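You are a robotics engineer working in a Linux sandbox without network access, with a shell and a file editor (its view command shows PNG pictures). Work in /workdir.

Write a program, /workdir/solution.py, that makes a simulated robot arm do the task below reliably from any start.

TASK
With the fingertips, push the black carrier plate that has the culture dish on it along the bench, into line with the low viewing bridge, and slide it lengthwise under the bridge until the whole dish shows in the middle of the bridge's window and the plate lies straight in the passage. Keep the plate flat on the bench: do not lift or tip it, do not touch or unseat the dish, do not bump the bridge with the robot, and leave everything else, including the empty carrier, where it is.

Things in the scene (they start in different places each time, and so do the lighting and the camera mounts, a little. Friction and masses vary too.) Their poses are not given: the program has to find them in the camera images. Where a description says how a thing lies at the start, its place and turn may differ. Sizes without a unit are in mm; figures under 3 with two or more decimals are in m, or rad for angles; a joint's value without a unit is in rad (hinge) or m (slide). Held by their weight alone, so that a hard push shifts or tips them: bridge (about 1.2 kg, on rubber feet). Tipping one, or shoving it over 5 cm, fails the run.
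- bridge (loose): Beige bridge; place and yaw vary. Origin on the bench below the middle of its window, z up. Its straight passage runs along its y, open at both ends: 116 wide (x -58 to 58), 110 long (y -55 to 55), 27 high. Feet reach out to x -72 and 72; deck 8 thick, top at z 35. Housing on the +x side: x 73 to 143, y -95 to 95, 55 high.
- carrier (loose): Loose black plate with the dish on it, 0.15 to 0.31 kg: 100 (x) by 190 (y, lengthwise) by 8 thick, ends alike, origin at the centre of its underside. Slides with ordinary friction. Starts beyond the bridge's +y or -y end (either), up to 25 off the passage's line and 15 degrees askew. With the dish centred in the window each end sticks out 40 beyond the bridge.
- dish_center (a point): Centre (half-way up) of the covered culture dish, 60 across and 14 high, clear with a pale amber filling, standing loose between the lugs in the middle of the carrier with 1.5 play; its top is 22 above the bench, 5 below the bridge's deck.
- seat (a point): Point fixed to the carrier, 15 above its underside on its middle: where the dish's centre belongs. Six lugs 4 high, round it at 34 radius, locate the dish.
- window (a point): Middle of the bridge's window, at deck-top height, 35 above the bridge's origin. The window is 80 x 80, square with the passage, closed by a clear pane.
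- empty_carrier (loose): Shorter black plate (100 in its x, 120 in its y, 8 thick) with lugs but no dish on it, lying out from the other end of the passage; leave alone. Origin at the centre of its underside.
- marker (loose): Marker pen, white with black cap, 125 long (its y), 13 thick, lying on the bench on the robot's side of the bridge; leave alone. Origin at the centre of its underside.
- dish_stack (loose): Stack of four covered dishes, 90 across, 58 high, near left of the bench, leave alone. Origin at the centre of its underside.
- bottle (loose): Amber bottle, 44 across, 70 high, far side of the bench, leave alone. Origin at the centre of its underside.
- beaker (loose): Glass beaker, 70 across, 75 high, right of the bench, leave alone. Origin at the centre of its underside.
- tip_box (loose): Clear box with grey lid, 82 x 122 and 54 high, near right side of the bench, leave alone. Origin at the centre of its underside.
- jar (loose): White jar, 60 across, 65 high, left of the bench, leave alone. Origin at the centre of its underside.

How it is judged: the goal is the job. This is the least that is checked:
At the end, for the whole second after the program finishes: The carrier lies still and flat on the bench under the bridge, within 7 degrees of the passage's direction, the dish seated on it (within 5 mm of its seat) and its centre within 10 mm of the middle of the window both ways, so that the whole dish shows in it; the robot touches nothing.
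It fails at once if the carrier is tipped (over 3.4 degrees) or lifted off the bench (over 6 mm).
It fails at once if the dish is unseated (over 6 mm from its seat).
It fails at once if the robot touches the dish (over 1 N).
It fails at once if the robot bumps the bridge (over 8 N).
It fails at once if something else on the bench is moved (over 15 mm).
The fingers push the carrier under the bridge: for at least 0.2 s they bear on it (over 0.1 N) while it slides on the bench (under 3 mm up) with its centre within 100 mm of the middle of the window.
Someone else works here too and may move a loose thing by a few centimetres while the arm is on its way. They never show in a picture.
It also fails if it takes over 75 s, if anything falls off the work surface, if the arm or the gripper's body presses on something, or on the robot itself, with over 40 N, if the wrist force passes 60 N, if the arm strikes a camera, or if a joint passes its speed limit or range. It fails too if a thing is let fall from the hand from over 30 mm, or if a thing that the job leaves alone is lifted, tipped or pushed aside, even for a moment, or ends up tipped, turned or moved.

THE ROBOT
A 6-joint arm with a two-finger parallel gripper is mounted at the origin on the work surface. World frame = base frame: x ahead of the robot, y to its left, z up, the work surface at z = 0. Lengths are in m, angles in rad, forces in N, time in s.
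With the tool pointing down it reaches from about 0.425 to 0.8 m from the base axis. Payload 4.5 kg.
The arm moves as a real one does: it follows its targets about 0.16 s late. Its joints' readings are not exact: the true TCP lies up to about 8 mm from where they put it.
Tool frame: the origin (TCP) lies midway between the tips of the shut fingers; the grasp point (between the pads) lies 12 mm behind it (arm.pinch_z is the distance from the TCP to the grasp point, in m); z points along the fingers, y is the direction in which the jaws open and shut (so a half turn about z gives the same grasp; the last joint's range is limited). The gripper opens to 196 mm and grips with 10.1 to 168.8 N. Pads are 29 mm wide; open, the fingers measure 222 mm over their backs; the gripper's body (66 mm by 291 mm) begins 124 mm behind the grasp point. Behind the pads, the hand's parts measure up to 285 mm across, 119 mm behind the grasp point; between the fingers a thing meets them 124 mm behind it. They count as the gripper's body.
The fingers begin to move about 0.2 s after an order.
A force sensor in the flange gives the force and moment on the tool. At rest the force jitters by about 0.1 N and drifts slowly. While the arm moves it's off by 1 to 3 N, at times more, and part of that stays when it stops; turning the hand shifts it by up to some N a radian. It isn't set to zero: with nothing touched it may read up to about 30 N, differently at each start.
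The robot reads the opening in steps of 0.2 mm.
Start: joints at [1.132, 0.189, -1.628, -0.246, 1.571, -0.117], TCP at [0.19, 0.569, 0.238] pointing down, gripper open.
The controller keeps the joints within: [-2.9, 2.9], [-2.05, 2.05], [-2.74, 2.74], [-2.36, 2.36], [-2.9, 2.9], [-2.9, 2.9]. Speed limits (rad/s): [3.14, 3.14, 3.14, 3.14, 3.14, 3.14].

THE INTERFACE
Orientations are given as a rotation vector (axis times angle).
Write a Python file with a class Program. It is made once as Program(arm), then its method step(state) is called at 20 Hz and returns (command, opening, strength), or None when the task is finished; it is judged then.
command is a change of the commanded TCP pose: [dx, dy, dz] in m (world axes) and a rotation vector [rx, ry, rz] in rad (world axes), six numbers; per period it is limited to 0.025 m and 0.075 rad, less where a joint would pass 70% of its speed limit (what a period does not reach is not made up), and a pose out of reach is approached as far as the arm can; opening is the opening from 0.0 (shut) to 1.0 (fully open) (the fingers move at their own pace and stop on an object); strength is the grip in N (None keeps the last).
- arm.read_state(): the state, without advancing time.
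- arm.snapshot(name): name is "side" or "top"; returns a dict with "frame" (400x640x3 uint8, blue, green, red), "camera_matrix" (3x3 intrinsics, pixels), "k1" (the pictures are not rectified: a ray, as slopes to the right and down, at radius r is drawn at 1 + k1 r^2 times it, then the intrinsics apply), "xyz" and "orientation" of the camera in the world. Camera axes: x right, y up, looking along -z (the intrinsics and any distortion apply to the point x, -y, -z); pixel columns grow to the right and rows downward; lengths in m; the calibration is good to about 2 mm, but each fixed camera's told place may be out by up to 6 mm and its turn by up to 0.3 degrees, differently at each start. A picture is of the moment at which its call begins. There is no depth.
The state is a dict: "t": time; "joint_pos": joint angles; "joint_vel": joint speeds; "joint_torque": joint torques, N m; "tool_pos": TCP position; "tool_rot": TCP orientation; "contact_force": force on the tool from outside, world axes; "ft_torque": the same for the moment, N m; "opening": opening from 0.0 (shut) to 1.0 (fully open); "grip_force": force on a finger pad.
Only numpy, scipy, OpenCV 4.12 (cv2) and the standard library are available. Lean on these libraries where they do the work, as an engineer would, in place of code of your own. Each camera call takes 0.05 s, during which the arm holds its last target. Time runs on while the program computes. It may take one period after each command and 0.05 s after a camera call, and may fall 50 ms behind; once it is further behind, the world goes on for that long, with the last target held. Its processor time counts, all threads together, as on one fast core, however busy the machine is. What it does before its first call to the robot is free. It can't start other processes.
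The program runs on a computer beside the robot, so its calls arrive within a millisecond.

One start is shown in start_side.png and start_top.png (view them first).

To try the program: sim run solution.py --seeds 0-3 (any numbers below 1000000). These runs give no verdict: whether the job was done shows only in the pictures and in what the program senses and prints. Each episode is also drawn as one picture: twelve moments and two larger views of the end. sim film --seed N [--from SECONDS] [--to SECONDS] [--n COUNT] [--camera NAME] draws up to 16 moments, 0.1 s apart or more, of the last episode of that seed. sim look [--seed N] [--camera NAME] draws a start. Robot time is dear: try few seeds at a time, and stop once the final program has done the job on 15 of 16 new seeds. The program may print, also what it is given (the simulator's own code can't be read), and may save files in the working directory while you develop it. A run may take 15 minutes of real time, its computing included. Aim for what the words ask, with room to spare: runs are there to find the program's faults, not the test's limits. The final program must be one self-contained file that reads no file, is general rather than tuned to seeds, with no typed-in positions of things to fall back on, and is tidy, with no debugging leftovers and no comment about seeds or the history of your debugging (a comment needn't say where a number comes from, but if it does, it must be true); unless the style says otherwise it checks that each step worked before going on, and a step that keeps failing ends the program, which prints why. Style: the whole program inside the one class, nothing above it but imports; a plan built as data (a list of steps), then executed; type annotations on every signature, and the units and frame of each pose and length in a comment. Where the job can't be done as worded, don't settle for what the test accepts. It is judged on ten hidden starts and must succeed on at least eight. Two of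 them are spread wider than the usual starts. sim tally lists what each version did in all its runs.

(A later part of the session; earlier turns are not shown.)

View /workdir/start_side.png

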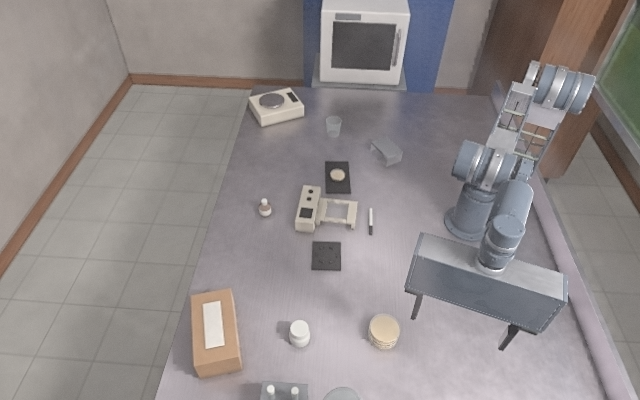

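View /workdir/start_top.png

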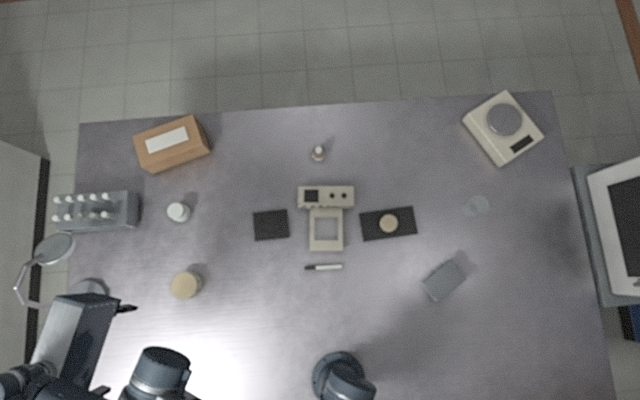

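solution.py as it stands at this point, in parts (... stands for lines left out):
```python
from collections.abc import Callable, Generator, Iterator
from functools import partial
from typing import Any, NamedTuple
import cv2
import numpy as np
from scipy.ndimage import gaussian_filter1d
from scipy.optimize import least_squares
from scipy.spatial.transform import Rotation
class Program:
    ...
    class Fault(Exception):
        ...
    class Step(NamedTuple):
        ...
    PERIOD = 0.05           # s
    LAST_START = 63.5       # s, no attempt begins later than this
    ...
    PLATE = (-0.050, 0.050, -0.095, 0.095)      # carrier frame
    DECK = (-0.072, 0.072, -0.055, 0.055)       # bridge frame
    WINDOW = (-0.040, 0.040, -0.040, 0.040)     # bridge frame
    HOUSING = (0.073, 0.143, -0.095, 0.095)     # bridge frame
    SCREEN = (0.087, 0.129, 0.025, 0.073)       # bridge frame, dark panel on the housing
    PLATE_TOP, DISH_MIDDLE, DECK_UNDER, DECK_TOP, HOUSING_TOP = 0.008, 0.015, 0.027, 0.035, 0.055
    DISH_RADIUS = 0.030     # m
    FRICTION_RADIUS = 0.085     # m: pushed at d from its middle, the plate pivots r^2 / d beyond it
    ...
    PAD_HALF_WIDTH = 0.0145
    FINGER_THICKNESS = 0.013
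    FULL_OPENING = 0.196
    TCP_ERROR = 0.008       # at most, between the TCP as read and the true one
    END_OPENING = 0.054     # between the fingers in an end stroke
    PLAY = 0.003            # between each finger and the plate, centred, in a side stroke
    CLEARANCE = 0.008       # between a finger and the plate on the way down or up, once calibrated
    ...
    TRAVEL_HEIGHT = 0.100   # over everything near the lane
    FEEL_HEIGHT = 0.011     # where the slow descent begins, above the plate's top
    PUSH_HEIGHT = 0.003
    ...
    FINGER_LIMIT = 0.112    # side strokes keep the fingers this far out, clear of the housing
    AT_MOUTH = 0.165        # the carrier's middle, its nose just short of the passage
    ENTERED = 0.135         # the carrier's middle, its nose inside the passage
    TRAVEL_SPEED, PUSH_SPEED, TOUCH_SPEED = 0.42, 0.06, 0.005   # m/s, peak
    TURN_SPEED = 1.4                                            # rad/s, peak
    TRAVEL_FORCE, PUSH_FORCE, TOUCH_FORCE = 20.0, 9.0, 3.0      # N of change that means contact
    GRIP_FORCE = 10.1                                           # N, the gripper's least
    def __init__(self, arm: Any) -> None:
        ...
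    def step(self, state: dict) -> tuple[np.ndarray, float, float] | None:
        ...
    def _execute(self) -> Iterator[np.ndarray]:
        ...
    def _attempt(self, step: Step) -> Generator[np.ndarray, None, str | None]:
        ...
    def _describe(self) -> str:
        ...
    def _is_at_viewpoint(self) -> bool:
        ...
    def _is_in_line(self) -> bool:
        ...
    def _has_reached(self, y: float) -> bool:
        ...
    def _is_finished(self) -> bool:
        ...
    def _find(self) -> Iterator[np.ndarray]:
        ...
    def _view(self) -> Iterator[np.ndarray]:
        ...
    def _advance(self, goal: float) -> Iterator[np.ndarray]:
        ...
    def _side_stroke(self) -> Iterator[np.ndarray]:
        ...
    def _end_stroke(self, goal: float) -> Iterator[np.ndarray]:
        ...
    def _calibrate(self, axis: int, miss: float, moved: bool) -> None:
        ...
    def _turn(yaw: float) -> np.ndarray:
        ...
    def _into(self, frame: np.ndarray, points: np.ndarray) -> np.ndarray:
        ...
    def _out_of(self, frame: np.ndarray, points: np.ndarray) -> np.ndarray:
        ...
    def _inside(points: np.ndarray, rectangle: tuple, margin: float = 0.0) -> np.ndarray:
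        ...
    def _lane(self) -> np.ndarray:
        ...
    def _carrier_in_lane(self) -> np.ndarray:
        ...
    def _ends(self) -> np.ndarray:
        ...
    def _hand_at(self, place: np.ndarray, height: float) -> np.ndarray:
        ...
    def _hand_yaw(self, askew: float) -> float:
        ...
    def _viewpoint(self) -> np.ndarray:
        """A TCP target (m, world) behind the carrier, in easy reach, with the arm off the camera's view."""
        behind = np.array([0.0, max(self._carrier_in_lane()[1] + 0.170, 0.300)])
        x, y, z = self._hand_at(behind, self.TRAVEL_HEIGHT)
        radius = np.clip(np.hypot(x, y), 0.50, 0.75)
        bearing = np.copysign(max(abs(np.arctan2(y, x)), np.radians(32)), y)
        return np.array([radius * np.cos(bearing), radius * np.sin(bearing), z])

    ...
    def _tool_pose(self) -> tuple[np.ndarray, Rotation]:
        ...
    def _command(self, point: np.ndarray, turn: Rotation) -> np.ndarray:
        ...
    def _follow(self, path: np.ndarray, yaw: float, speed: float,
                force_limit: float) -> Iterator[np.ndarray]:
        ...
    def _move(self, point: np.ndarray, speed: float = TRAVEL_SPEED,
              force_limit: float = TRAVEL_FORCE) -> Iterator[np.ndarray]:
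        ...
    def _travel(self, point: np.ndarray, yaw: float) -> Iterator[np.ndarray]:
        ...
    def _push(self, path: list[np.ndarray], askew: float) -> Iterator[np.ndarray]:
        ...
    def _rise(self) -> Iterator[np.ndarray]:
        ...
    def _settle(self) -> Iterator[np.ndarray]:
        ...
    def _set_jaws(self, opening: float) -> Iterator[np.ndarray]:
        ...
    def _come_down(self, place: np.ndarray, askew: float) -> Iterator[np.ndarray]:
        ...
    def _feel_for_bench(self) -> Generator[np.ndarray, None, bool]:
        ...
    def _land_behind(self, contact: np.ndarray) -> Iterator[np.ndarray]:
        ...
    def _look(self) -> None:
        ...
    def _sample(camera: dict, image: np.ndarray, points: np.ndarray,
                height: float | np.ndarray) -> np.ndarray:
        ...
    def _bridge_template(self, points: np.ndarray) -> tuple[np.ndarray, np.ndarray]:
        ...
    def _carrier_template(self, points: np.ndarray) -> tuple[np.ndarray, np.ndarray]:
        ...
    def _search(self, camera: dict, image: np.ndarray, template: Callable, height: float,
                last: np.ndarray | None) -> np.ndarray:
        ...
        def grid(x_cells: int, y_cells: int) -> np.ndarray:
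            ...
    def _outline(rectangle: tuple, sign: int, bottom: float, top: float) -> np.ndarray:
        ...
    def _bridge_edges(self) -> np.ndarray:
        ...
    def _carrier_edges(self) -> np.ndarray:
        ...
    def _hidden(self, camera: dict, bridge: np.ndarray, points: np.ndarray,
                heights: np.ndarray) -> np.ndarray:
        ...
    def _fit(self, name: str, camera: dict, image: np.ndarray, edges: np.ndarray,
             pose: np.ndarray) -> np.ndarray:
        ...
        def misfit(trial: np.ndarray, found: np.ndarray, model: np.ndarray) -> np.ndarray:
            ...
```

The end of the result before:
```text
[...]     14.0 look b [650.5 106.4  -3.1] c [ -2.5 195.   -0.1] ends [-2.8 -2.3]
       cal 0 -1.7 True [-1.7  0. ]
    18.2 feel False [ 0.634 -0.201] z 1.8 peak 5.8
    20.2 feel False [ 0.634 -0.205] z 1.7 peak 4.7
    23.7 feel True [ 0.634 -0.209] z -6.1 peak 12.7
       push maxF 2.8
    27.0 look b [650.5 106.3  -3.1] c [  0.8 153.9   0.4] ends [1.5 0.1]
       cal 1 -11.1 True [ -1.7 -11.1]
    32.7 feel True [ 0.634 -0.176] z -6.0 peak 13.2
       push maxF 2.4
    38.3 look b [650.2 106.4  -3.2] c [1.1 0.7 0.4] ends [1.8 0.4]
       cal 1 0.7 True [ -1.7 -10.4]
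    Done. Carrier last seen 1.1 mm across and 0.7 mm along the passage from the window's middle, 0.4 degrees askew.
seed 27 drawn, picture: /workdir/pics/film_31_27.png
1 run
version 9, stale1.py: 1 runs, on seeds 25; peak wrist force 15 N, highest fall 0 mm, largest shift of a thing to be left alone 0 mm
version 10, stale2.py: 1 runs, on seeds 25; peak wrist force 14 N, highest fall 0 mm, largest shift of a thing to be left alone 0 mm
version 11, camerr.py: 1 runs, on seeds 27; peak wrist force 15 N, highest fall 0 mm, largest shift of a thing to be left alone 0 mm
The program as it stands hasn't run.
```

```bash
cd /workdir; cat solution.py; awk 'length>102' solution.py | wc -l
```

```text
from collections.abc import Callable, Generator, Iterator
from functools import partial
from typing import Any, NamedTuple

import cv2
import numpy as np
from scipy.ndimage import gaussian_filter1d
from scipy.optimize import least_squares
from scipy.spatial.transform import Rotation


class Program:
    """Push the carrier into line with the bridge, then under it, with the fingertips.

    Side strokes: the fingers come down astride one end of the plate, thin side outward so that
    they need little room, and one of them pushes that end onto the passage's line. The jaws never
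    close on the plate. End strokes: both fingertips push on the rear end.
    Each stroke is followed by a look through the top camera. The look checks the stroke and
    shows where the fingertips really stopped, which calibrates the hand against the camera.

    Units: m, rad, N, s. A pose is (x, y, yaw) on the bench. Frames, all with z up from the bench:
      world    the robot's base frame
      bridge   origin under the window's middle, y along the passage, housing on +x
      carrier  origin under the plate's middle, y lengthwise
      lane     the bridge frame, turned half round if need be so that the carrier comes from +y
    """

    class Fault(Exception):
        """An attempt at a step went wrong."""

    class Step(NamedTuple):
        """One entry of the plan: `act` is repeated, at most `tries` times, until `done` holds."""
        name: str
        act: Callable[[], Iterator[np.ndarray]]
        done: Callable[[], bool]
        tries: int

    PERIOD = 0.05           # s
    LAST_START = 63.5       # s, no attempt begins later than this

    # Shapes: rectangles are (x min, x max, y min, y max) in m, heights in m above the bench.
    PLATE = (-0.050, 0.050, -0.095, 0.095)      # carrier frame
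    DECK = (-0.072, 0.072, -0.055, 0.055)       # bridge frame
    WINDOW = (-0.040, 0.040, -0.040, 0.040)     # bridge frame
    HOUSING = (0.073, 0.143, -0.095, 0.095)     # bridge frame
    SCREEN = (0.087, 0.129, 0.025, 0.073)       # bridge frame, dark panel on the housing
    PLATE_TOP, DISH_MIDDLE, DECK_UNDER, DECK_TOP, HOUSING_TOP = 0.008, 0.015, 0.027, 0.035, 0.055
    DISH_RADIUS = 0.030     # m
    FRICTION_RADIUS = 0.085     # m: pushed at d from its middle, the plate pivots r^2 / d beyond it

    # Hand, m in the tool frame.
    PAD_HALF_WIDTH = 0.0145
    FINGER_THICKNESS = 0.013
    FULL_OPENING = 0.196
    TCP_ERROR = 0.008       # at most, between the TCP as read and the true one
    END_OPENING = 0.054     # between the fingers in an end stroke
    PLAY = 0.003            # between each finger and the plate, centred, in a side stroke
    CLEARANCE = 0.008       # between a finger and the plate on the way down or up, once calibrated

    # Fingertip heights, m above the bench.
    TRAVEL_HEIGHT = 0.100   # over everything near the lane
    FEEL_HEIGHT = 0.011     # where the slow descent begins, above the plate's top
    PUSH_HEIGHT = 0.003

    # Places along the lane, m, lane y.
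    FINGER_LIMIT = 0.112    # side strokes keep the fingers this far out, clear of the housing
    AT_MOUTH = 0.165        # the carrier's middle, its nose just short of the passage
    ENTERED = 0.135         # the carrier's middle, its nose inside the passage

    TRAVEL_SPEED, PUSH_SPEED, TOUCH_SPEED = 0.42, 0.06, 0.005   # m/s, peak
    TURN_SPEED = 1.4                                            # rad/s, peak
    TRAVEL_FORCE, PUSH_FORCE, TOUCH_FORCE = 20.0, 9.0, 3.0      # N of change that means contact
    GRIP_FORCE = 10.1                                           # N, the gripper's least

    def __init__(self, arm: Any) -> None:
        self.arm = arm
        self.state = arm.read_state()
        self.target, self.target_turn = self._tool_pose()   # commanded TCP (m, rotation), world
        self.opening = self.END_OPENING                     # m
        self.bridge: np.ndarray | None = None               # pose, world, as the camera sees it
        self.carrier: np.ndarray | None = None              # pose, world, as the camera sees it
        self.lane_turn = 0.0                # rad, lane yaw less bridge yaw
        self.fresh = False                  # the poses come from a look made after the last stroke
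        self.bench_z: float | None = None   # m, world z read at the TCP when the tips touch down
        self.hand_offset = np.zeros(2)      # m, lane xy: the hand as seen less the hand as read
        self.calibrated = [False, False]    # whether that offset has been measured, lane x and y
        self.gaps = [0.012, 0.003]          # m from finger to plate on landing, lane x and y
        self.plan = [
            self.Step("find the bridge and the carrier", self._find, lambda: self.fresh, 3),
            self.Step("go behind the carrier", self._view, self._is_at_viewpoint, 2),
            self.Step("push the carrier into line", self._side_stroke,
                      lambda: self._is_in_line() and self.bench_z is not None, 6),
            self.Step("push it up to the passage", partial(self._advance, self.AT_MOUTH),
                      partial(self._has_reached, self.AT_MOUTH + 0.012), 3),
            self.Step("slide it under the bridge", partial(self._advance, 0.0),
                      partial(self._has_reached, 0.003), 5),
            self.Step("see the dish centred and the plate straight", self._view, self._is_finished, 2),
        ]
        self.commands = self._execute()

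    def step(self, state: dict) -> tuple[np.ndarray, float, float] | None:
        self.state = state
        command = next(self.commands, None)
        if command is None:
            return None
        return command, self.opening / self.FULL_OPENING, self.GRIP_FORCE

    # ---------------------------------------------------------------- running the plan

    def _execute(self) -> Iterator[np.ndarray]:
        """Work through the plan, one command per period."""
        for step in self.plan:
            problem = yield from self._attempt(step)
            if problem:
                print(f"Stopped: could not {step.name}: {problem}. {self._describe()}")
                yield from self._rise()
                return
        print(f"Done. {self._describe()}")

    def _attempt(self, step: Step) -> Generator[np.ndarray, None, str | None]:
        """Repeat a step until it is done; return what is wrong if it never is."""
        problem = None
        for _ in range(step.tries):
            try:
                if self.carrier is not None and not self.fresh:
                    yield from self._view()
                if not step.done():
                    if self.state["t"] > self.LAST_START:
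                        return "time is up"
                    yield from step.act()
                if step.done():
                    return None
                problem = f"still not right after {step.tries} tries"
            except self.Fault as fault:
                problem, self.fresh = str(fault), False
                print(f"Trouble trying to {step.name}: {problem}.")
        return problem

    def _describe(self) -> str:
        if self.carrier is None:
            return ""
        x, y, yaw = self._carrier_in_lane()
        return (f"Carrier last seen {x * 1000:.1f} mm across and {y * 1000:.1f} mm along the "
                f"passage from the window's middle, {np.degrees(yaw):.1f} degrees askew.")

    # ---------------------------------------------------------------- checks

    def _is_at_viewpoint(self) -> bool:
        return np.linalg.norm(self.state["tool_pos"] - self._viewpoint()) < 0.08

    def _is_in_line(self) -> bool:
        """Both ends lie within 4.5 mm of the lane's line; the passage leaves 8 mm each side."""
        return np.abs(self._ends()[:, 0]).max() < 0.0045

    def _has_reached(self, y: float) -> bool:
        """The carrier's middle has come as far as `y` (m, lane)."""
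        return self._carrier_in_lane()[1] < y

    def _is_finished(self) -> bool:
        x, y, yaw = self._carrier_in_lane()
        return np.hypot(x, y) < 0.008 and abs(yaw) < np.radians(4)

    # ---------------------------------------------------------------- steps

    def _find(self) -> Iterator[np.ndarray]:
        yield from self._settle()
        self._look()
        self.lane_turn = 0.0 if self._into(self.bridge, self.carrier[:2])[1] > 0 else np.pi

    def _view(self) -> Iterator[np.ndarray]:
        """Lift the hand, take it out of the camera's way and look."""
        yield from self._rise()
        yield from self._travel(self._viewpoint(), self._hand_yaw(0.0))
        yield from self._settle()
        self._look()

    def _advance(self, goal: float) -> Iterator[np.ndarray]:
        """One stroke towards `goal` (m, lane y of the carrier's middle); it enters only in line."""
        if not self._has_reached(self.ENTERED) and not self._is_in_line():
            yield from self._side_stroke()
        elif self.calibrated[1]:
            yield from self._end_stroke(goal)
        else:   # an overshoot cannot be undone, so leave room for the hand's unknown offset
            yield from self._end_stroke(max(goal, 0.025))

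    def _side_stroke(self) -> Iterator[np.ndarray]:
        """Push the end that is further off the lane's line onto it."""
        before = self._carrier_in_lane()
        errors = self._ends()[:, 0]
        rear = abs(errors[1]) > abs(errors[0])
        end, error = (self.PLATE[3], errors[1]) if rear else (self.PLATE[2], errors[0])
        # Where the fingers stand (m, carrier y): near that end, but clear of the housing.
        half_span = self.PLATE[1] + self.gaps[0] + self.FINGER_THICKNESS
        nearest = self.FINGER_LIMIT + self.PAD_HALF_WIDTH + half_span * abs(np.sin(before[2]))
        station = max(0.75 * end, nearest - before[1])
        # The plate's expected pose (lane) after pivoting, and the TCP's path (m, lane xy).
        lever = station / self.FRICTION_RADIUS ** 2
        shift = -error / max(1 + lever * end, 1.0)
        after = before + [shift, 0.0, -lever * shift]
        start = self._out_of(before, np.array([0.0, station]))
        stop = self._out_of(after, np.array([-np.sign(error) * self.PLAY, station]))

        self.opening = 2 * (self.PLATE[1] + self.gaps[0])
        yield from self._come_down(start, before[2])
        if not (yield from self._feel_for_bench()):
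            self.gaps[0] += 0.006
            raise self.Fault("a fingertip seems to have come down on the plate")
        yield from self._set_jaws(2 * (self.PLATE[1] + self.PLAY))
        yield from self._push([stop], after[2])
        yield from self._set_jaws(2 * (self.PLATE[1] + self.CLEARANCE))
        yield from self._view()

        x, y = self._out_of(self._carrier_in_lane(), np.array([0.0, station]))
        moved = abs(x - start[0]) > 0.0015
        if abs(y - stop[1]) < 0.012:    # else someone has moved the carrier or the bridge meanwhile
            self._calibrate(0, x - stop[0] + moved * np.sign(x - start[0]) * self.PLAY, moved)

    def _end_stroke(self, goal: float) -> Iterator[np.ndarray]:
        """Push on the rear end until the carrier's middle is at `goal` (m, lane y).

        The plate squares up to the two fingertips and follows them, so a gentle slant at the
        start of the stroke takes out what is left of its sideways error.
        """
        before = self._carrier_in_lane()
        behind = self.PLATE[3] + self.PAD_HALF_WIDTH    # m from the carrier's middle to the TCP
        # The TCP's path, m, lane xy.
        contact = self._out_of(before, np.array([0.0, behind]))
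        slant = min(max(abs(contact[0]) / 0.15, 0.020), contact[1] - goal - behind)
        straight = contact - [np.clip(contact[0], -0.15 * slant, 0.15 * slant), slant]
        stop = np.array([straight[0], goal + behind])

        self.opening = self.END_OPENING
        yield from self._land_behind(contact)
        try:
            yield from self._push([contact, straight, stop], 0.0)
        finally:    # under the bridge, the next look needs to know roughly where the plate is
            x, y = self._into(self._lane(), self.state["tool_pos"][:2]) + self.hand_offset
            middle = self._out_of(self._lane(), np.array([x, y - behind]))
            self.carrier = np.append(middle, self.bridge[2])
        yield from self._move(self._hand_at(stop + [0.0, self.CLEARANCE], self.PUSH_HEIGHT))
        yield from self._view()

        y = self._carrier_in_lane()[1]
        self._calibrate(1, y - goal, before[1] - y > 0.0015)

    def _calibrate(self, axis: int, miss: float, moved: bool) -> None:
        """Correct the hand's offset by how far (m, along a lane axis) a stroke missed its aim.

        A plate that did not follow was either not reached or ridden over, so the next stroke
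        aims a little further and lands further from it.
        """
        if moved and abs(miss) < 0.020:
            self.hand_offset[axis] += miss
            self.calibrated[axis], self.gaps[axis] = True, self.CLEARANCE
        else:
            self.hand_offset[axis] += np.clip(miss, -0.003, 0.003)
            self.gaps[axis] += 0.006

    # ---------------------------------------------------------------- geometry

    @staticmethod
    def _turn(yaw: float) -> np.ndarray:
        return Rotation.from_euler("z", yaw).as_matrix()[:2, :2]

    def _into(self, frame: np.ndarray, points: np.ndarray) -> np.ndarray:
        """Points (m, xy) from the parent frame into the frame whose pose is given."""
        return (points - frame[:2]) @ self._turn(frame[2])

    def _out_of(self, frame: np.ndarray, points: np.ndarray) -> np.ndarray:
        """Points (m, xy) from the frame whose pose is given into its parent frame."""
        return points @ self._turn(frame[2]).T + frame[:2]

    @staticmethod
    def _inside(points: np.ndarray, rectangle: tuple, margin: float = 0.0) -> np.ndarray:
        """Which points (m, xy) lie in a rectangle of the same frame grown by `margin` (m)."""
        low, high = np.reshape(rectangle, (2, 2)).T
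        return ((points > low - margin) & (points < high + margin)).all(axis=-1)

    def _lane(self) -> np.ndarray:
        """The lane frame's pose, world."""
        return self.bridge + [0.0, 0.0, self.lane_turn]

    def _carrier_in_lane(self) -> np.ndarray:
        """The carrier's pose, lane frame; its ends are alike, so its yaw is the smallest."""
        yaw = (self.carrier[2] - self.bridge[2] + np.pi / 2) % np.pi - np.pi / 2
        return np.append(self._into(self._lane(), self.carrier[:2]), yaw)

    def _ends(self) -> np.ndarray:
        """The middles of the carrier's nose and rear end (m, lane xy)."""
        middles = np.array([[0.0, self.PLATE[2]], [0.0, self.PLATE[3]]])
        return self._out_of(self._carrier_in_lane(), middles)

    def _hand_at(self, place: np.ndarray, height: float) -> np.ndarray:
        """The TCP target (m, world) that puts the tips at `place` (m, lane xy) and `height` (m)."""
        xy = self._out_of(self._lane(), place - self.hand_offset)
< truncated lines 296-318 >
...target_turn.inv()).as_rotvec()]
        self.target, self.target_turn = point, turn
        return change

    def _follow(self, path: np.ndarray, yaw: float, speed: float,
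                force_limit: float) -> Iterator[np.ndarray]:
        """Go through the points of `path` (m, world), turning to point down at `yaw` (world).

        The hand backs off a little if the force on it changes by over `force_limit` (N).
        """
        path = np.vstack([self.target, path])
        along = np.r_[0.0, np.linalg.norm(np.diff(path, axis=0), axis=1).cumsum()]
        first_turn = self.target_turn
        swing = (Rotation.from_euler("xz", [np.pi, yaw]) * first_turn.inv()).as_rotvec()
        cruise = max(along[-1] / speed, np.linalg.norm(swing) / self.TURN_SPEED) / self.PERIOD
        rate = np.convolve(np.ones(int(cruise) + 1), np.hanning(8)[1:-1])
        free_force = np.array(self.state["contact_force"])
        for share in rate.cumsum() / rate.sum():
            if np.linalg.norm(self.state["contact_force"] - free_force) > force_limit:
                point, turn = self._tool_pose()
                lead = self.target - point
                yield self._command(point - 0.005 * lead / max(np.linalg.norm(lead), 0.001), turn)
                yield from [np.zeros(6)] * 5
                raise self.Fault("the hand met something in its way")
            point = np.array([np.interp(share * along[-1], along, axis) for axis in path.T])
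            yield self._command(point, Rotation.from_rotvec(share * swing) * first_turn)

    def _move(self, point: np.ndarray, speed: float = TRAVEL_SPEED,
              force_limit: float = TRAVEL_FORCE) -> Iterator[np.ndarray]:
        """Go straight to `point` (m, world) without turning."""
        yield from self._follow(point, self.target_turn.as_euler("xyz")[2], speed, force_limit)

    def _travel(self, point: np.ndarray, yaw: float) -> Iterator[np.ndarray]:
        """Go to `point` (m, world) and `yaw` (world) on an arc round the robot's base."""
        ends = [(np.hypot(x, y), np.arctan2(y, x), z) for x, y, z in (self.target, point)]
        radius, bearing, z = np.linspace(*ends, 20).T
        arc = np.c_[radius * np.cos(bearing), radius * np.sin(bearing), z]
        yield from self._follow(arc, yaw, self.TRAVEL_SPEED, self.TRAVEL_FORCE)

    def _push(self, path: list[np.ndarray], askew: float) -> Iterator[np.ndarray]:
        """Take the tips along `path` (m, lane xy) at pushing height, turning to `askew` (lane)."""
        points = np.array([self._hand_at(place, self.PUSH_HEIGHT) for place in path])
        yield from self._follow(points, self._hand_yaw(askew), self.PUSH_SPEED, self.PUSH_FORCE)
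        yield from self._settle()

    def _rise(self) -> Iterator[np.ndarray]:
        """Go straight up to travelling height, if below it."""
        climb = (self.bench_z or 0.0) + self.TRAVEL_HEIGHT - self.target[2]
        if climb > 0.010:
            yield from self._move(self.target + [0.0, 0.0, climb], 0.3, np.inf)

    def _settle(self) -> Iterator[np.ndarray]:
        """Wait for the arm to reach its target, and make up any part of it that was dropped."""
        goal, yaw = self.target, self.target_turn.as_euler("xyz")[2]
        for retry in (True, False):
            for waited in range(14):
                point, turn = self._tool_pose()
                near = np.linalg.norm(point - goal) < 0.0007
                if waited >= 2 and near and (turn * self.target_turn.inv()).magnitude() < 0.005:
                    return
                yield np.zeros(6)
            self.target, self.target_turn = self._tool_pose()
            if retry:
                yield from self._follow(goal, yaw, self.PUSH_SPEED, self.PUSH_FORCE)
        raise self.Fault("the arm does not reach its target")

    def _set_jaws(self, opening: float) -> Iterator[np.ndarray]:
        """Order an opening (m) and wait for it."""
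        self.opening = opening
        for _ in range(50):
            if abs(self.state["opening"] * self.FULL_OPENING - opening) < 0.001:
                return
            yield np.zeros(6)
        raise self.Fault("the fingers do not reach their opening")

    def _come_down(self, place: np.ndarray, askew: float) -> Iterator[np.ndarray]:
        """Bring the tips to `place` (m, lane xy) and `askew` (lane), just higher than the plate."""
        self.fresh = False
        yield from self._travel(self._hand_at(place, self.TRAVEL_HEIGHT), self._hand_yaw(askew))
        yield from self._set_jaws(self.opening)
        yield from self._move(self._hand_at(place, self.FEEL_HEIGHT + 0.010), 0.25)
        yield from self._move(self._hand_at(place, self.FEEL_HEIGHT), self.PUSH_SPEED)

    def _feel_for_bench(self) -> Generator[np.ndarray, None, bool]:
        """Sink until the tips touch, and lift just off; return False if that may be the plate."""
        yield from self._settle()
        lowest = (self.bench_z or 0.0) - 2 * self.TCP_ERROR     # m, world z
        sink = np.array([0.0, 0.0, self.TOUCH_SPEED * self.PERIOD])
        forces = [self.state["contact_force"][2]]
        while self.state["contact_force"][2] - np.median(forces[-8:]) < self.TOUCH_FORCE:
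            if self.target[2] < lowest:
                raise self.Fault("the fingertips do not find the bench")
            forces.append(self.state["contact_force"][2])
            yield self._command(self.target - sink, self.target_turn)
        touch_z = self.state["tool_pos"][2]
        yield self._command(np.append(self.target[:2], touch_z + self.PUSH_HEIGHT), self.target_turn)
        yield from self._settle()
        if self.bench_z is None:    # a first touch high enough to be the plate's top needs a second
            self.bench_z = touch_z
            return touch_z < self.PLATE_TOP - self.TCP_ERROR - 0.001
        if touch_z > self.bench_z + self.PLATE_TOP / 2:
            return False
        self.bench_z = touch_z
        return True

    def _land_behind(self, contact: np.ndarray) -> Iterator[np.ndarray]:
        """Find the bench just behind `contact` (m, lane xy: the TCP when it touches the rear end).

        Something may stand close behind the plate, so the fingers come down over the plate
        itself and edge back no further than they have to.
        """
        yield from self._come_down(contact - [0.0, 0.010], 0.0)
        for gap in self.gaps[1] + 0.004 * np.arange(5):
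            yield from self._move(self._hand_at(contact + [0.0, gap], self.FEEL_HEIGHT), self.PUSH_SPEED)
            if (yield from self._feel_for_bench()):
                return
        raise self.Fault("the fingertips do not find the end of the plate")

    # ---------------------------------------------------------------- vision

    def _look(self) -> None:
        """Measure the poses of the bridge and the carrier with the top camera."""
        shots = [self.arm.snapshot("top") for _ in range(3)]
        camera = shots[0]
        blue, green, red = cv2.split(np.mean([s["frame"] for s in shots], axis=0, dtype=np.float32))
        grey = (blue + green + red) / 3
        beige = grey + red + green - 2 * blue
        under_bridge = self.carrier is not None and self._has_reached(self.ENTERED)

        guess = self._search(camera, beige, self._bridge_template, self.DECK_TOP, self.bridge)
        bridge = self._fit("bridge", camera, -beige, self._bridge_edges(), guess)
        guess = self.carrier if under_bridge else self._search(
            camera, grey, self._carrier_template, self.PLATE_TOP, self.carrier)
        edges = self._carrier_edges()
        edges = edges[~self._hidden(camera, bridge, self._out_of(guess, edges[:, :2]), edges[:, 5])]
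        self.carrier = self._fit("carrier", camera, grey, edges, guess)
        self.bridge, self.fresh = bridge, True

    @staticmethod
    def _sample(camera: dict, image: np.ndarray, points: np.ndarray,
                height: float | np.ndarray) -> np.ndarray:
        """The image's values at a 2-D array of points (m, world xy) at `height` (m)."""
        world = np.dstack([points, np.broadcast_to(height, points.shape[:2])]).reshape(-1, 3)
        rays = Rotation.from_rotvec(camera["orientation"]).inv().apply(world - camera["xyz"])
        pixels, _ = cv2.projectPoints(rays * [1, -1, -1], np.zeros(3), np.zeros(3),
                                      camera["camera_matrix"], np.array([camera["k1"], 0, 0, 0]))
        return cv2.remap(image, pixels.reshape(points.shape).astype(np.float32), None,
                         cv2.INTER_LINEAR, borderMode=cv2.BORDER_REPLICATE)

    def _bridge_template(self, points: np.ndarray) -> tuple[np.ndarray, np.ndarray]:
        """Expected beigeness at points (m, bridge xy), and which of them count."""
        inside = partial(self._inside, points)
        body = inside(self.DECK) & ~inside(self.WINDOW) | inside(self.HOUSING)
        return body - 2.0 * inside(self.SCREEN), inside(self.DECK, 0.02) | inside(self.HOUSING, 0.02)

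    def _carrier_template(self, points: np.ndarray) -> tuple[np.ndarray, np.ndarray]:
        """Expected brightness at points (m, carrier xy), and which of them count."""
        dish = np.linalg.norm(points, axis=-1) < self.DISH_RADIUS
        return 2.0 * dish - self._inside(points, self.PLATE), self._inside(points, self.PLATE, 0.016)

    def _search(self, camera: dict, image: np.ndarray, template: Callable, height: float,
                last: np.ndarray | None) -> np.ndarray:
        """Rough pose (world) by template matching in a plan view at `height` (m).

        It covers the bench before the robot, or the surroundings of the `last` pose if known.
        """
        cell, half = 0.005, 36      # m, and cells from the template's middle to its border

        def grid(x_cells: int, y_cells: int) -> np.ndarray:
            return np.dstack(np.mgrid[-x_cells:x_cells + 1, -y_cells:y_cells + 1]) * cell

        if last is None:
            area, yaws = grid(half + 55, half + 100) + [0.6, 0.0], np.radians(np.arange(-60, 61, 4))
        else:
            area, yaws = grid(half + 20, half + 20) + last[:2], last[2] + np.radians(np.arange(-32, 33, 4))
        view = self._sample(camera, image, area, height)
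        matches = []
        for yaw in yaws:
            pattern, mask = np.float32(template(grid(half, half) @ self._turn(yaw)))
            scores = cv2.matchTemplate(view, pattern, cv2.TM_CCOEFF_NORMED, mask=mask)
            _, score, _, (column, row) = cv2.minMaxLoc(np.nan_to_num(scores, posinf=0.0))
            matches.append((score, *area[row + half, column + half], yaw))
        return np.array(max(matches)[1:])

    @staticmethod
    def _outline(rectangle: tuple, sign: int, bottom: float, top: float) -> np.ndarray:
        """Edge points round a rectangle: rows of x, y, normal x, normal y, bottom z, top z (m).

        The normals point outward, or inward if `sign` is -1.
        """
        corners = np.array(rectangle)[[[0, 2], [1, 2], [1, 3], [0, 3]]]
        rows = []
        for start, end in zip(corners, np.roll(corners, -1, axis=0)):
            length = np.linalg.norm(end - start)
            along = (end - start) / length
            for distance in np.linspace(0.007, length - 0.007, int(length / 0.004)):
                rows.append([*(start + distance * along), sign * along[1], -sign * along[0], bottom, top])
        return np.array(rows)

    def _bridge_edges(self) -> np.ndarray:
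        """Edges (bridge frame), normals pointing off the beige; the tall walls along y are left out."""
        deck = self._outline(self.DECK, 1, self.DECK_UNDER, self.DECK_TOP)
        housing = self._outline(self.HOUSING, 1, self.HOUSING_TOP, self.HOUSING_TOP)
        return np.vstack([deck[(deck[:, 2] == 0) & (deck[:, 0] < 0.055)], housing[housing[:, 2] >= 0],
                          self._outline(self.WINDOW, -1, self.DECK_UNDER, self.DECK_TOP),
                          self._outline(self.SCREEN, -1, self.HOUSING_TOP, self.HOUSING_TOP)])

    def _carrier_edges(self) -> np.ndarray:
        """Edges of the plate and the dish (carrier frame), normals pointing off the black."""
        angles = np.linspace(0, 2 * np.pi, 36, endpoint=False)
        rim = np.c_[np.cos(angles), np.sin(angles)]
        dish = np.c_[rim * self.DISH_RADIUS, -rim, np.full_like(rim, self.DISH_MIDDLE)]
        return np.vstack([self._outline(self.PLATE, 1, 0.0, self.PLATE_TOP), dish])

    def _hidden(self, camera: dict, bridge: np.ndarray, points: np.ndarray,
                heights: np.ndarray) -> np.ndarray:
        """Which points (m, world xy, at `heights`) the bridge (pose, world) hides, or nearly hides."""
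        eye, margin = camera["xyz"], 0.005
        hidden = np.zeros(len(points), bool)
        for z in (self.DECK_UNDER, self.DECK_TOP, self.HOUSING_TOP):
            share = (z - heights) / (eye[2] - heights)
            inside = partial(self._inside, self._into(bridge, points + share[:, None] * (eye[:2] - points)))
            hidden |= inside(self.HOUSING, margin)
            if z <= self.DECK_TOP:
                hidden |= inside(self.DECK, margin) & ~inside(self.WINDOW, -margin)
        return hidden

    def _fit(self, name: str, camera: dict, image: np.ndarray, edges: np.ndarray,
             pose: np.ndarray) -> np.ndarray:
        """Refine a pose (world) so that the image brightens along the normal of each edge point."""
        offsets = np.arange(-0.020, 0.0201, 0.0005)     # m along the normals

        def misfit(trial: np.ndarray, found: np.ndarray, model: np.ndarray) -> np.ndarray:
            return np.sum((self._into(trial, found) - model[:, :2]) * model[:, 2:4], axis=1)

        for reach in (0.012, 0.006, 0.005):
            points, normals = self._out_of(pose, edges[:, :2]), edges[:, 2:4] @ self._turn(pose[2]).T
            # A wall that faces the camera ends, in the picture, at its bottom.
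            facing = np.sum((camera["xyz"][:2] - points) * normals, axis=1) > 0
            heights = np.where(facing, edges[:, 4], edges[:, 5])
            lines = points[:, None] + offsets[:, None] * normals[:, None]
            profiles = self._sample(camera, image, lines, heights[:, None])
            slopes = gaussian_filter1d(profiles, 4, axis=1, order=1) * (np.abs(offsets) < reach)
            shift = offsets[slopes.argmax(axis=1)]
            clear = (slopes.max(axis=1) > 0.6) & (np.abs(shift) < reach - 0.0006)
            found = points + shift[:, None] * normals
            if clear.mean() < 0.3:
                raise self.Fault(f"the {name} is not in sight")
            pose = least_squares(misfit, pose, args=(found[clear], edges[clear]), loss="cauchy",
                                 f_scale=0.0015, x_scale=[1, 1, 10]).x
        agree = clear & (np.abs(misfit(pose, found, edges)) < 0.0025)
        if min(np.average(agree, weights=edges[:, axis] ** 2) for axis in (2, 3)) < 0.45:
            raise self.Fault(f"the {name} is not seen clearly")
        return pose
8
```

```bash
cd /workdir; python3 - <<'E'
s=open('solution.py').read()
def rep(a,b):
    global s
    assert s.count(a)==1,a
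    s=s.replace(a,b)
rep("self._find, lambda: self.fresh, 3)","self._find, self._is_found, 3)")
rep('''self._side_stroke,
                      lambda: self._is_in_line() and self.bench_z is not None, 6),''','''self._side_stroke, self._is_ready_to_slide, 6),''')
rep('"see the dish centred and the plate straight"','"see it centred and straight"')
rep('''    def _is_at_viewpoint(self) -> bool:
''','''    def _is_found(self) -> bool:
        return self.fresh

    def _is_at_viewpoint(self) -> bool:
        """The TCP is within 80 mm of the viewpoint, which shifts if someone moves the carrier."""
''')
rep('''    def _has_reached(self''','''    def _is_ready_to_slide(self) -> bool:
        """The carrier is in line, and a side stroke has found the bench's height."""
        return self._is_in_line() and self.bench_z is not None

    def _has_reached(self''')
rep('''    def _is_finished(self) -> bool:
''','''    def _is_finished(self) -> bool:
        """The carrier's middle is within 8 mm of the window's, and it is under 4 degrees askew."""
''')
rep('''    def _find(self) -> Iterator[np.ndarray]:
''','''    def _find(self) -> Iterator[np.ndarray]:
        """Look from where the arm starts, and note which end of the passage the carrier is at."""
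''')
rep('''    def _turn(yaw: float) -> np.ndarray:
''','''    def _turn(yaw: float) -> np.ndarray:
        """The 2 x 2 matrix that turns by `yaw` (rad) about z."""
''')
rep("behind the carrier, in easy reach, with the arm off the camera's view.","behind the carrier, with the arm out of the camera's way.")
rep('''            yield from self._move(self._hand_at(contact + [0.0, gap], self.FEEL_HEIGHT), self.PUSH_SPEED)
''','''            spot = self._hand_at(contact + [0.0, gap], self.FEEL_HEIGHT)
            yield from self._move(spot, self.PUSH_SPEED)
''')
rep('''            area, yaws = grid(half + 55, half + 100) + [0.6, 0.0], np.radians(np.arange(-60, 61, 4))
''','''            area = grid(half + 55, half + 100) + [0.6, 0.0]     # m, world xy: the arm's reach
            yaws = np.radians(np.arange(-60, 61, 4))
''')
rep('''            area, yaws = grid(half + 20, half + 20) + last[:2], last[2] + np.radians(np.arange(-32, 33, 4))
''','''            area = grid(half + 20, half + 20) + last[:2]        # m, world xy
            yaws = last[2] + np.radians(np.arange(-32, 33, 4))
''')
rep('''            for distance in np.linspace(0.007, length - 0.007, int(length / 0.004)):
                rows.append([*(start + distance * along), sign * along[1], -sign * along[0], bottom, top])
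''','''            normal = sign * along[1], -sign * along[0]
            for distance in np.linspace(0.007, length - 0.007, int(length / 0.004)):
                rows.append([*(start + distance * along), *normal, bottom, top])
''')
rep("Edges (bridge frame), normals pointing off the beige; the tall walls along y are left out.","Edges (m, bridge frame), normals pointing off the beige, less the walls the camera faces.")
rep("(carrier frame), normals pointing off the black","(m, carrier frame), normals pointing off the black")
rep('''            inside = partial(self._inside, self._into(bridge, points + share[:, None] * (eye[:2] - points)))
''','''            crossing = points + share[:, None] * (eye[:2] - points)     # m, world xy of sight lines
            inside = partial(self._inside, self._into(bridge, crossing))
''')
rep("eye, margin = camera[\"xyz\"], 0.005","eye, margin = camera[\"xyz\"], 0.005     # m, world; m")
rep("for reach in (0.012, 0.006, 0.005):","for reach in (0.012, 0.006, 0.005):             # m searched either way")
rep("less the walls the camera faces.","without the deck's feet.")
rep('''        """Edges (m, bridge frame), normals pointing off the beige, without the deck's feet."""''','''        """The bridge's sharp edges (m, bridge frame), normals pointing off the beige."""''')
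open('solution.py','w').write(s)
E
sim run solution.py --seeds 5000-5003;  sim run solution.py --seeds 5004-5007; sim tally | tail -1
```

```text
seed 5000: ran (49.36 s, 0.81 s of it while the program computed)
  peaks (forces smoothed over 0.04 s; joint_speed as a share of its limit): {'wrist_N': 22.0, 'joint_speed': 0.32}
  printed:
    Done. Carrier last seen -0.3 mm across and -1.0 mm along the passage from the window's middle, 0.1 degrees askew.
seed 5001: ran (43.2 s, 0.7 s of it while the program computed)
  peaks (forces smoothed over 0.04 s; joint_speed as a share of its limit): {'wrist_N': 10.5, 'joint_speed': 0.24}
  printed:
    Done. Carrier last seen -0.9 mm across and 1.2 mm along the passage from the window's middle, 0.3 degrees askew.
seed 5002: ran (40.85 s, 0.7 s of it while the program computed)
  peaks (forces smoothed over 0.04 s; joint_speed as a share of its limit): {'wrist_N': 16.02, 'joint_speed': 0.34}
  printed:
    Done. Carrier last seen 0.4 mm across and -1.2 mm along the passage from the window's middle, -0.0 degrees askew.
seed 5003: ran (52.3 s, 0.95 s of it while the program computed)
  peaks (forces smoothed over 0.04 s; joint_speed as a share of its limit): {'wrist_N': 15.55, 'joint_speed': 0.24}
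  printed:
    Done. Carrier last seen 0.3 mm across and -1.5 mm along the passage from the window's middle, -0.1 degrees askew.
seed 5000 drawn, picture: /workdir/pics/film_35_5000.png
seed 5001 drawn, picture: /workdir/pics/film_35_5001.png
seed 5002 drawn, picture: /workdir/pics/film_35_5002.png
seed 5003 drawn, picture: /workdir/pics/film_35_5003.png
4 run
seed 5004: ran (44.29 s, 0.69 s of it while the program computed)
  peaks (forces smoothed over 0.04 s; joint_speed as a share of its limit): {'wrist_N': 17.78, 'joint_speed': 0.25}
  printed:
    Done. Carrier last seen 0.5 mm across and 0.7 mm along the passage from the window's middle, 0.5 degrees askew.
seed 5005: ran (43.69 s, 0.74 s of it while the program computed)
  peaks (forces smoothed over 0.04 s; joint_speed as a share of its limit): {'wrist_N': 9.78, 'joint_speed': 0.29}
  printed:
    Done. Carrier last seen -1.3 mm across and -0.2 mm along the passage from the window's middle, 0.6 degrees askew.
seed 5006: ran (34.33 s, 0.57 s of it while the program computed)
  peaks (forces smoothed over 0.04 s; joint_speed as a share of its limit): {'wrist_N': 21.26, 'joint_speed': 0.32}
  printed:
    Done. Carrier last seen -0.4 mm across and -0.4 mm along the passage from the window's middle, 0.2 degrees askew.
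seed 5007: ran (42.5 s, 0.8 s of it while the program computed)
  peaks (forces smoothed over 0.04 s; joint_speed as a share of its limit): {'wrist_N': 14.21, 'joint_speed': 0.31}
  printed:
    Done. Carrier last seen 1.6 mm across and -0.8 mm along the passage from the window's middle, 0.3 degrees askew.
seed 5004 drawn, picture: /workdir/pics/film_39_5004.png
seed 5005 drawn, picture: /workdir/pics/film_39_5005.png
seed 5006 drawn, picture: /workdir/pics/film_39_5006.png
seed 5007 drawn, picture: /workdir/pics/film_39_5007.png
4 run
version 12, solution.py as it stands: 8 runs, on seeds 5000-5007; peak wrist force 22 N, highest fall 0 mm, largest shift of a thing to be left alone 0 mm
```

```bash
cd /workdir; sim run solution.py --seeds 5008-5011 | grep -v drawn;  sim run solution.py --seeds 5012-5015 | grep -v drawn; sim tally | tail -1; python3 -c "
import cv2,glob,numpy as np
I=[]
for s in range(5000,5016):
    im=cv2.imread(glob.glob(f'pics/film_*_{s}.png')[0])[675:,:600][130:330,190:430];im=cv2.resize(im,None,fx=2,fy=2,interpolation=cv2.INTER_CUBIC);cv2.putText(im,str(s),(3,18),0,.7,(0,255,255));I.append(im)
cv2.imwrite('v.png',np.vstack([np.hstack(I[i:i+4]) for i in range(0,16,4)]))"
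```

View /workdir/v.png

```text
seed 5008: ran (49.7 s, 0.85 s of it while the program computed)
  peaks (forces smoothed over 0.04 s; joint_speed as a share of its limit): {'wrist_N': 17.07, 'joint_speed': 0.28}
  printed:
    Done. Carrier last seen 3.7 mm across and -0.3 mm along the passage from the window's middle, 0.4 degrees askew.
seed 5009: ran (57.32 s, 1.22 s of it while the program computed)
  peaks (forces smoothed over 0.04 s; joint_speed as a share of its limit): {'wrist_N': 14.02, 'joint_speed': 0.29}
  printed:
    Done. Carrier last seen -1.7 mm across and -0.6 mm along the passage from the window's middle, 0.3 degrees askew.
seed 5010: ran (42.13 s, 0.78 s of it while the program computed)
  peaks (forces smoothed over 0.04 s; joint_speed as a share of its limit): {'wrist_N': 15.3, 'joint_speed': 0.23}
  printed:
    Done. Carrier last seen 3.0 mm across and -0.2 mm along the passage from the window's middle, 0.9 degrees askew.
seed 5011: ran (51.47 s, 1.02 s of it while the program computed)
  peaks (forces smoothed over 0.04 s; joint_speed as a share of its limit): {'wrist_N': 20.24, 'joint_speed': 0.3}
  printed:
    Done. Carrier last seen 1.3 mm across and -1.4 mm along the passage from the window's middle, 0.9 degrees askew.
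4 run
seed 5012: ran (40.99 s, 0.79 s of it while the program computed)
  peaks (forces smoothed over 0.04 s; joint_speed as a share of its limit): {'wrist_N': 12.01, 'joint_speed': 0.25}
  printed:
    Done. Carrier last seen 4.4 mm across and -0.1 mm along the passage from the window's middle, 0.9 degrees askew.
seed 5013: ran (50.09 s, 0.94 s of it while the program computed)
  peaks (forces smoothed over 0.04 s; joint_speed as a share of its limit): {'wrist_N': 21.33, 'joint_speed': 0.32}
  printed:
    Done. Carrier last seen 1.2 mm across and -0.7 mm along the passage from the window's middle, 0.3 degrees askew.
seed 5014: ran (32.14 s, 0.69 s of it while the program computed)
  peaks (forces smoothed over 0.04 s; joint_speed as a share of its limit): {'wrist_N': 14.32, 'joint_speed': 0.29}
  printed:
    Done. Carrier last seen -1.0 mm across and -0.7 mm along the passage from the window's middle, 0.0 degrees askew.
seed 5015: ran (58.89 s, 0.99 s of it while the program computed)
  peaks (forces smoothed over 0.04 s; joint_speed as a share of its limit): {'wrist_N': 19.0, 'joint_speed': 0.27}
  printed:
    Done. Carrier last seen 0.8 mm across and -1.0 mm along the passage from the window's middle, 0.3 degrees askew.
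4 run
version 12, solution.py as it stands: 16 runs, on seeds 5000-5015; peak wrist force 22 N, highest fall 0 mm, largest shift of a thing to be left alone 0 mm
```

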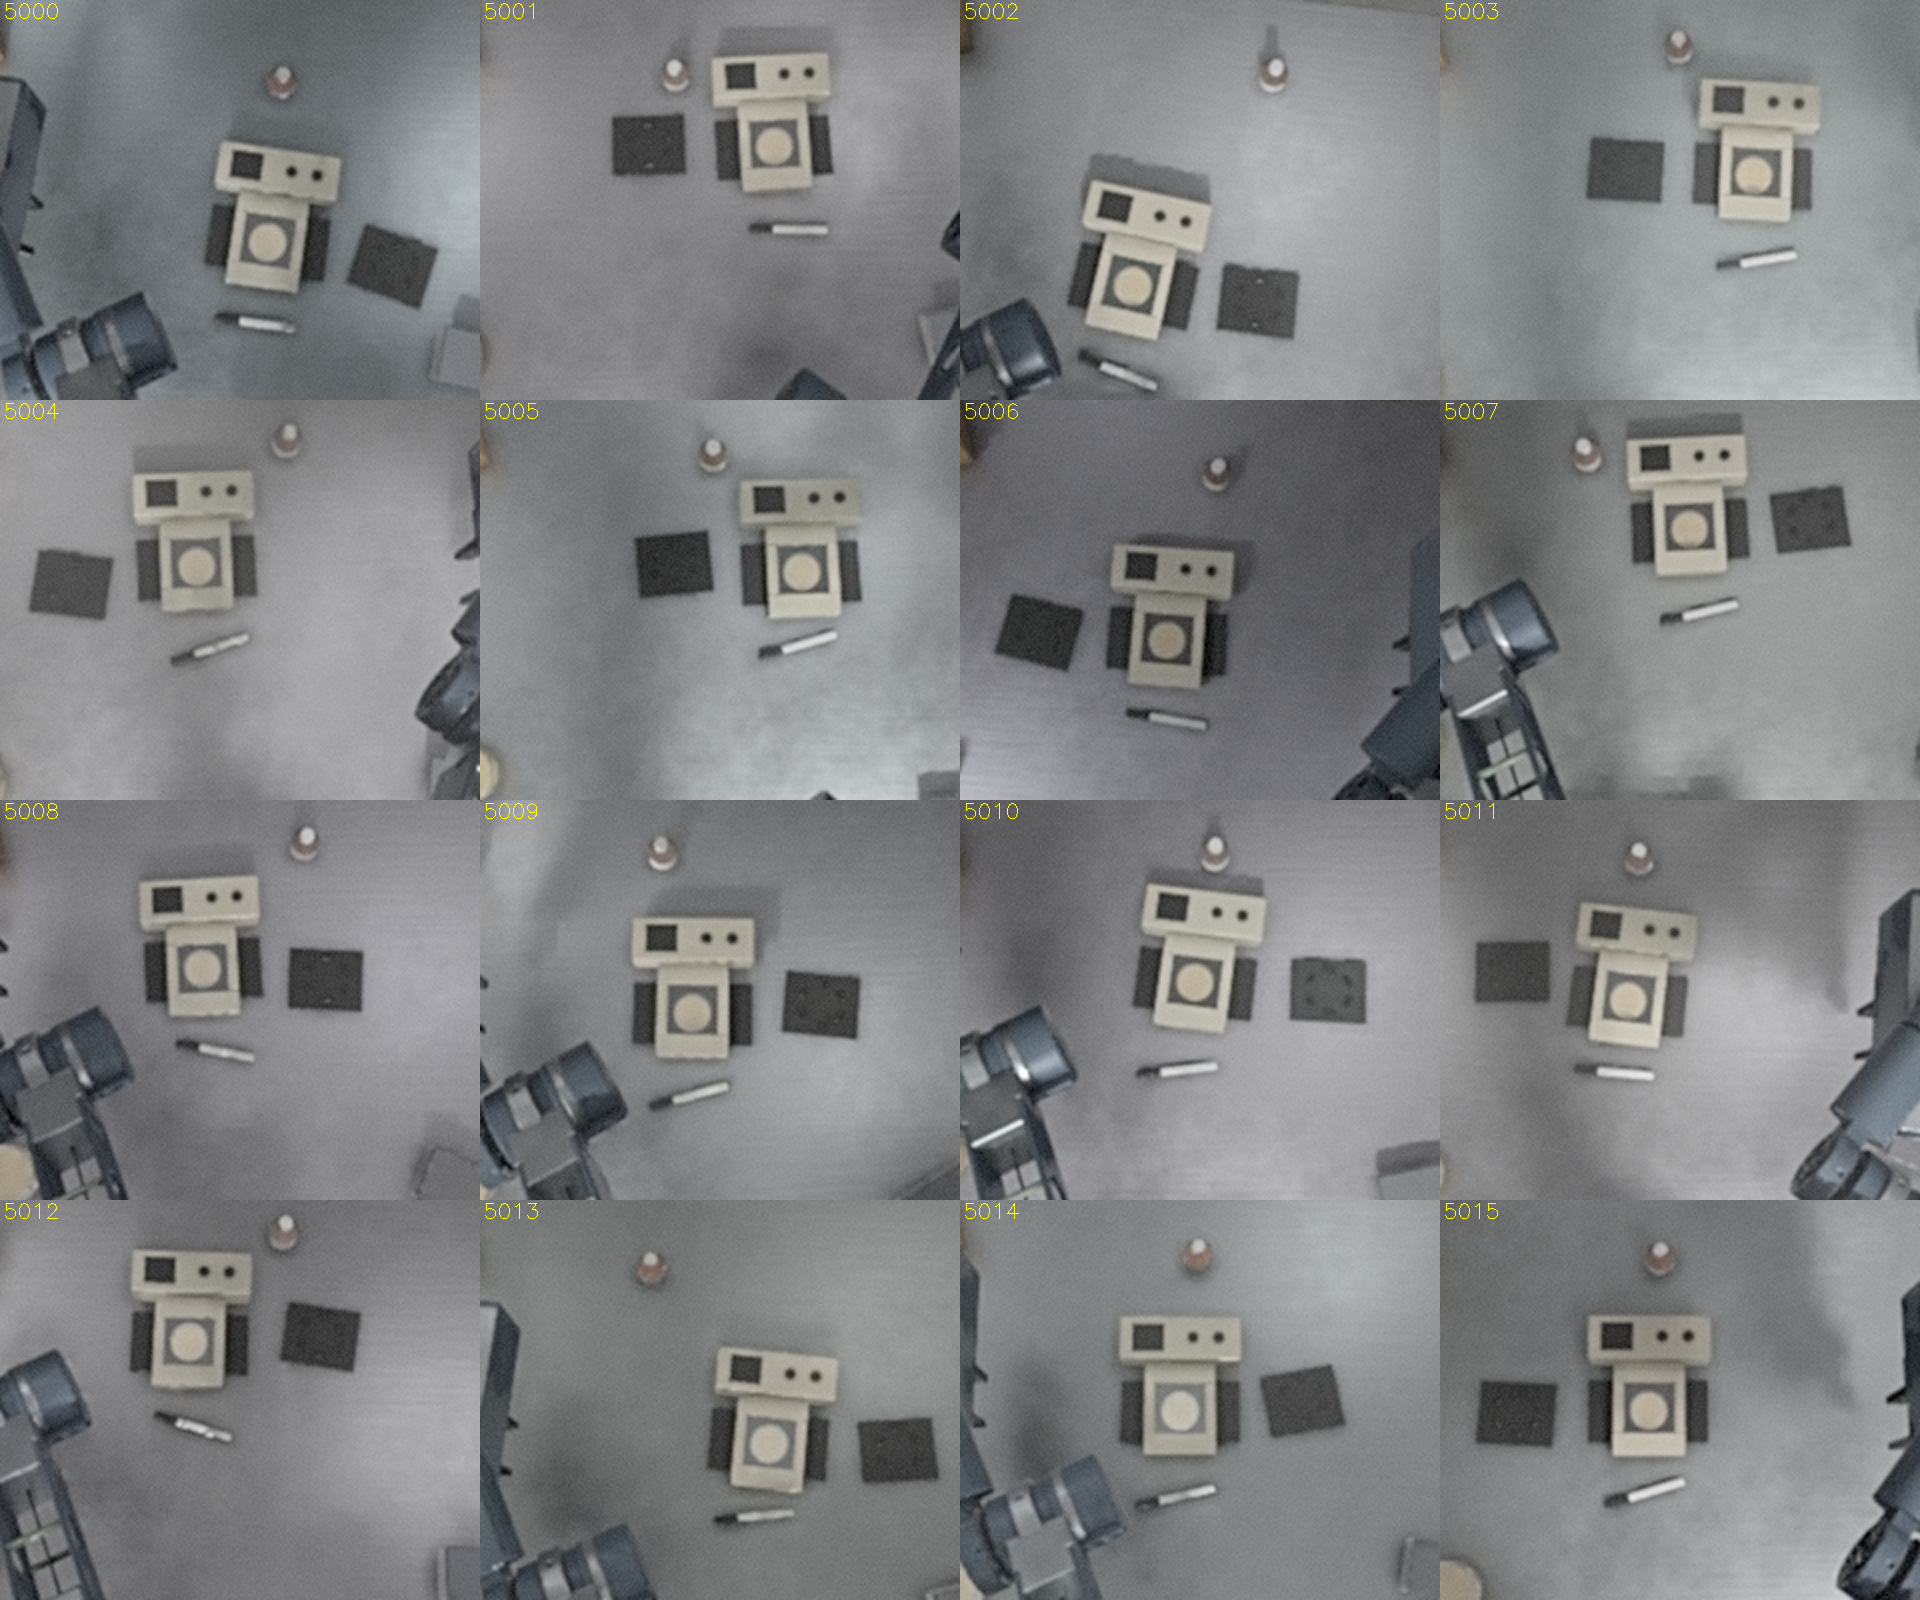

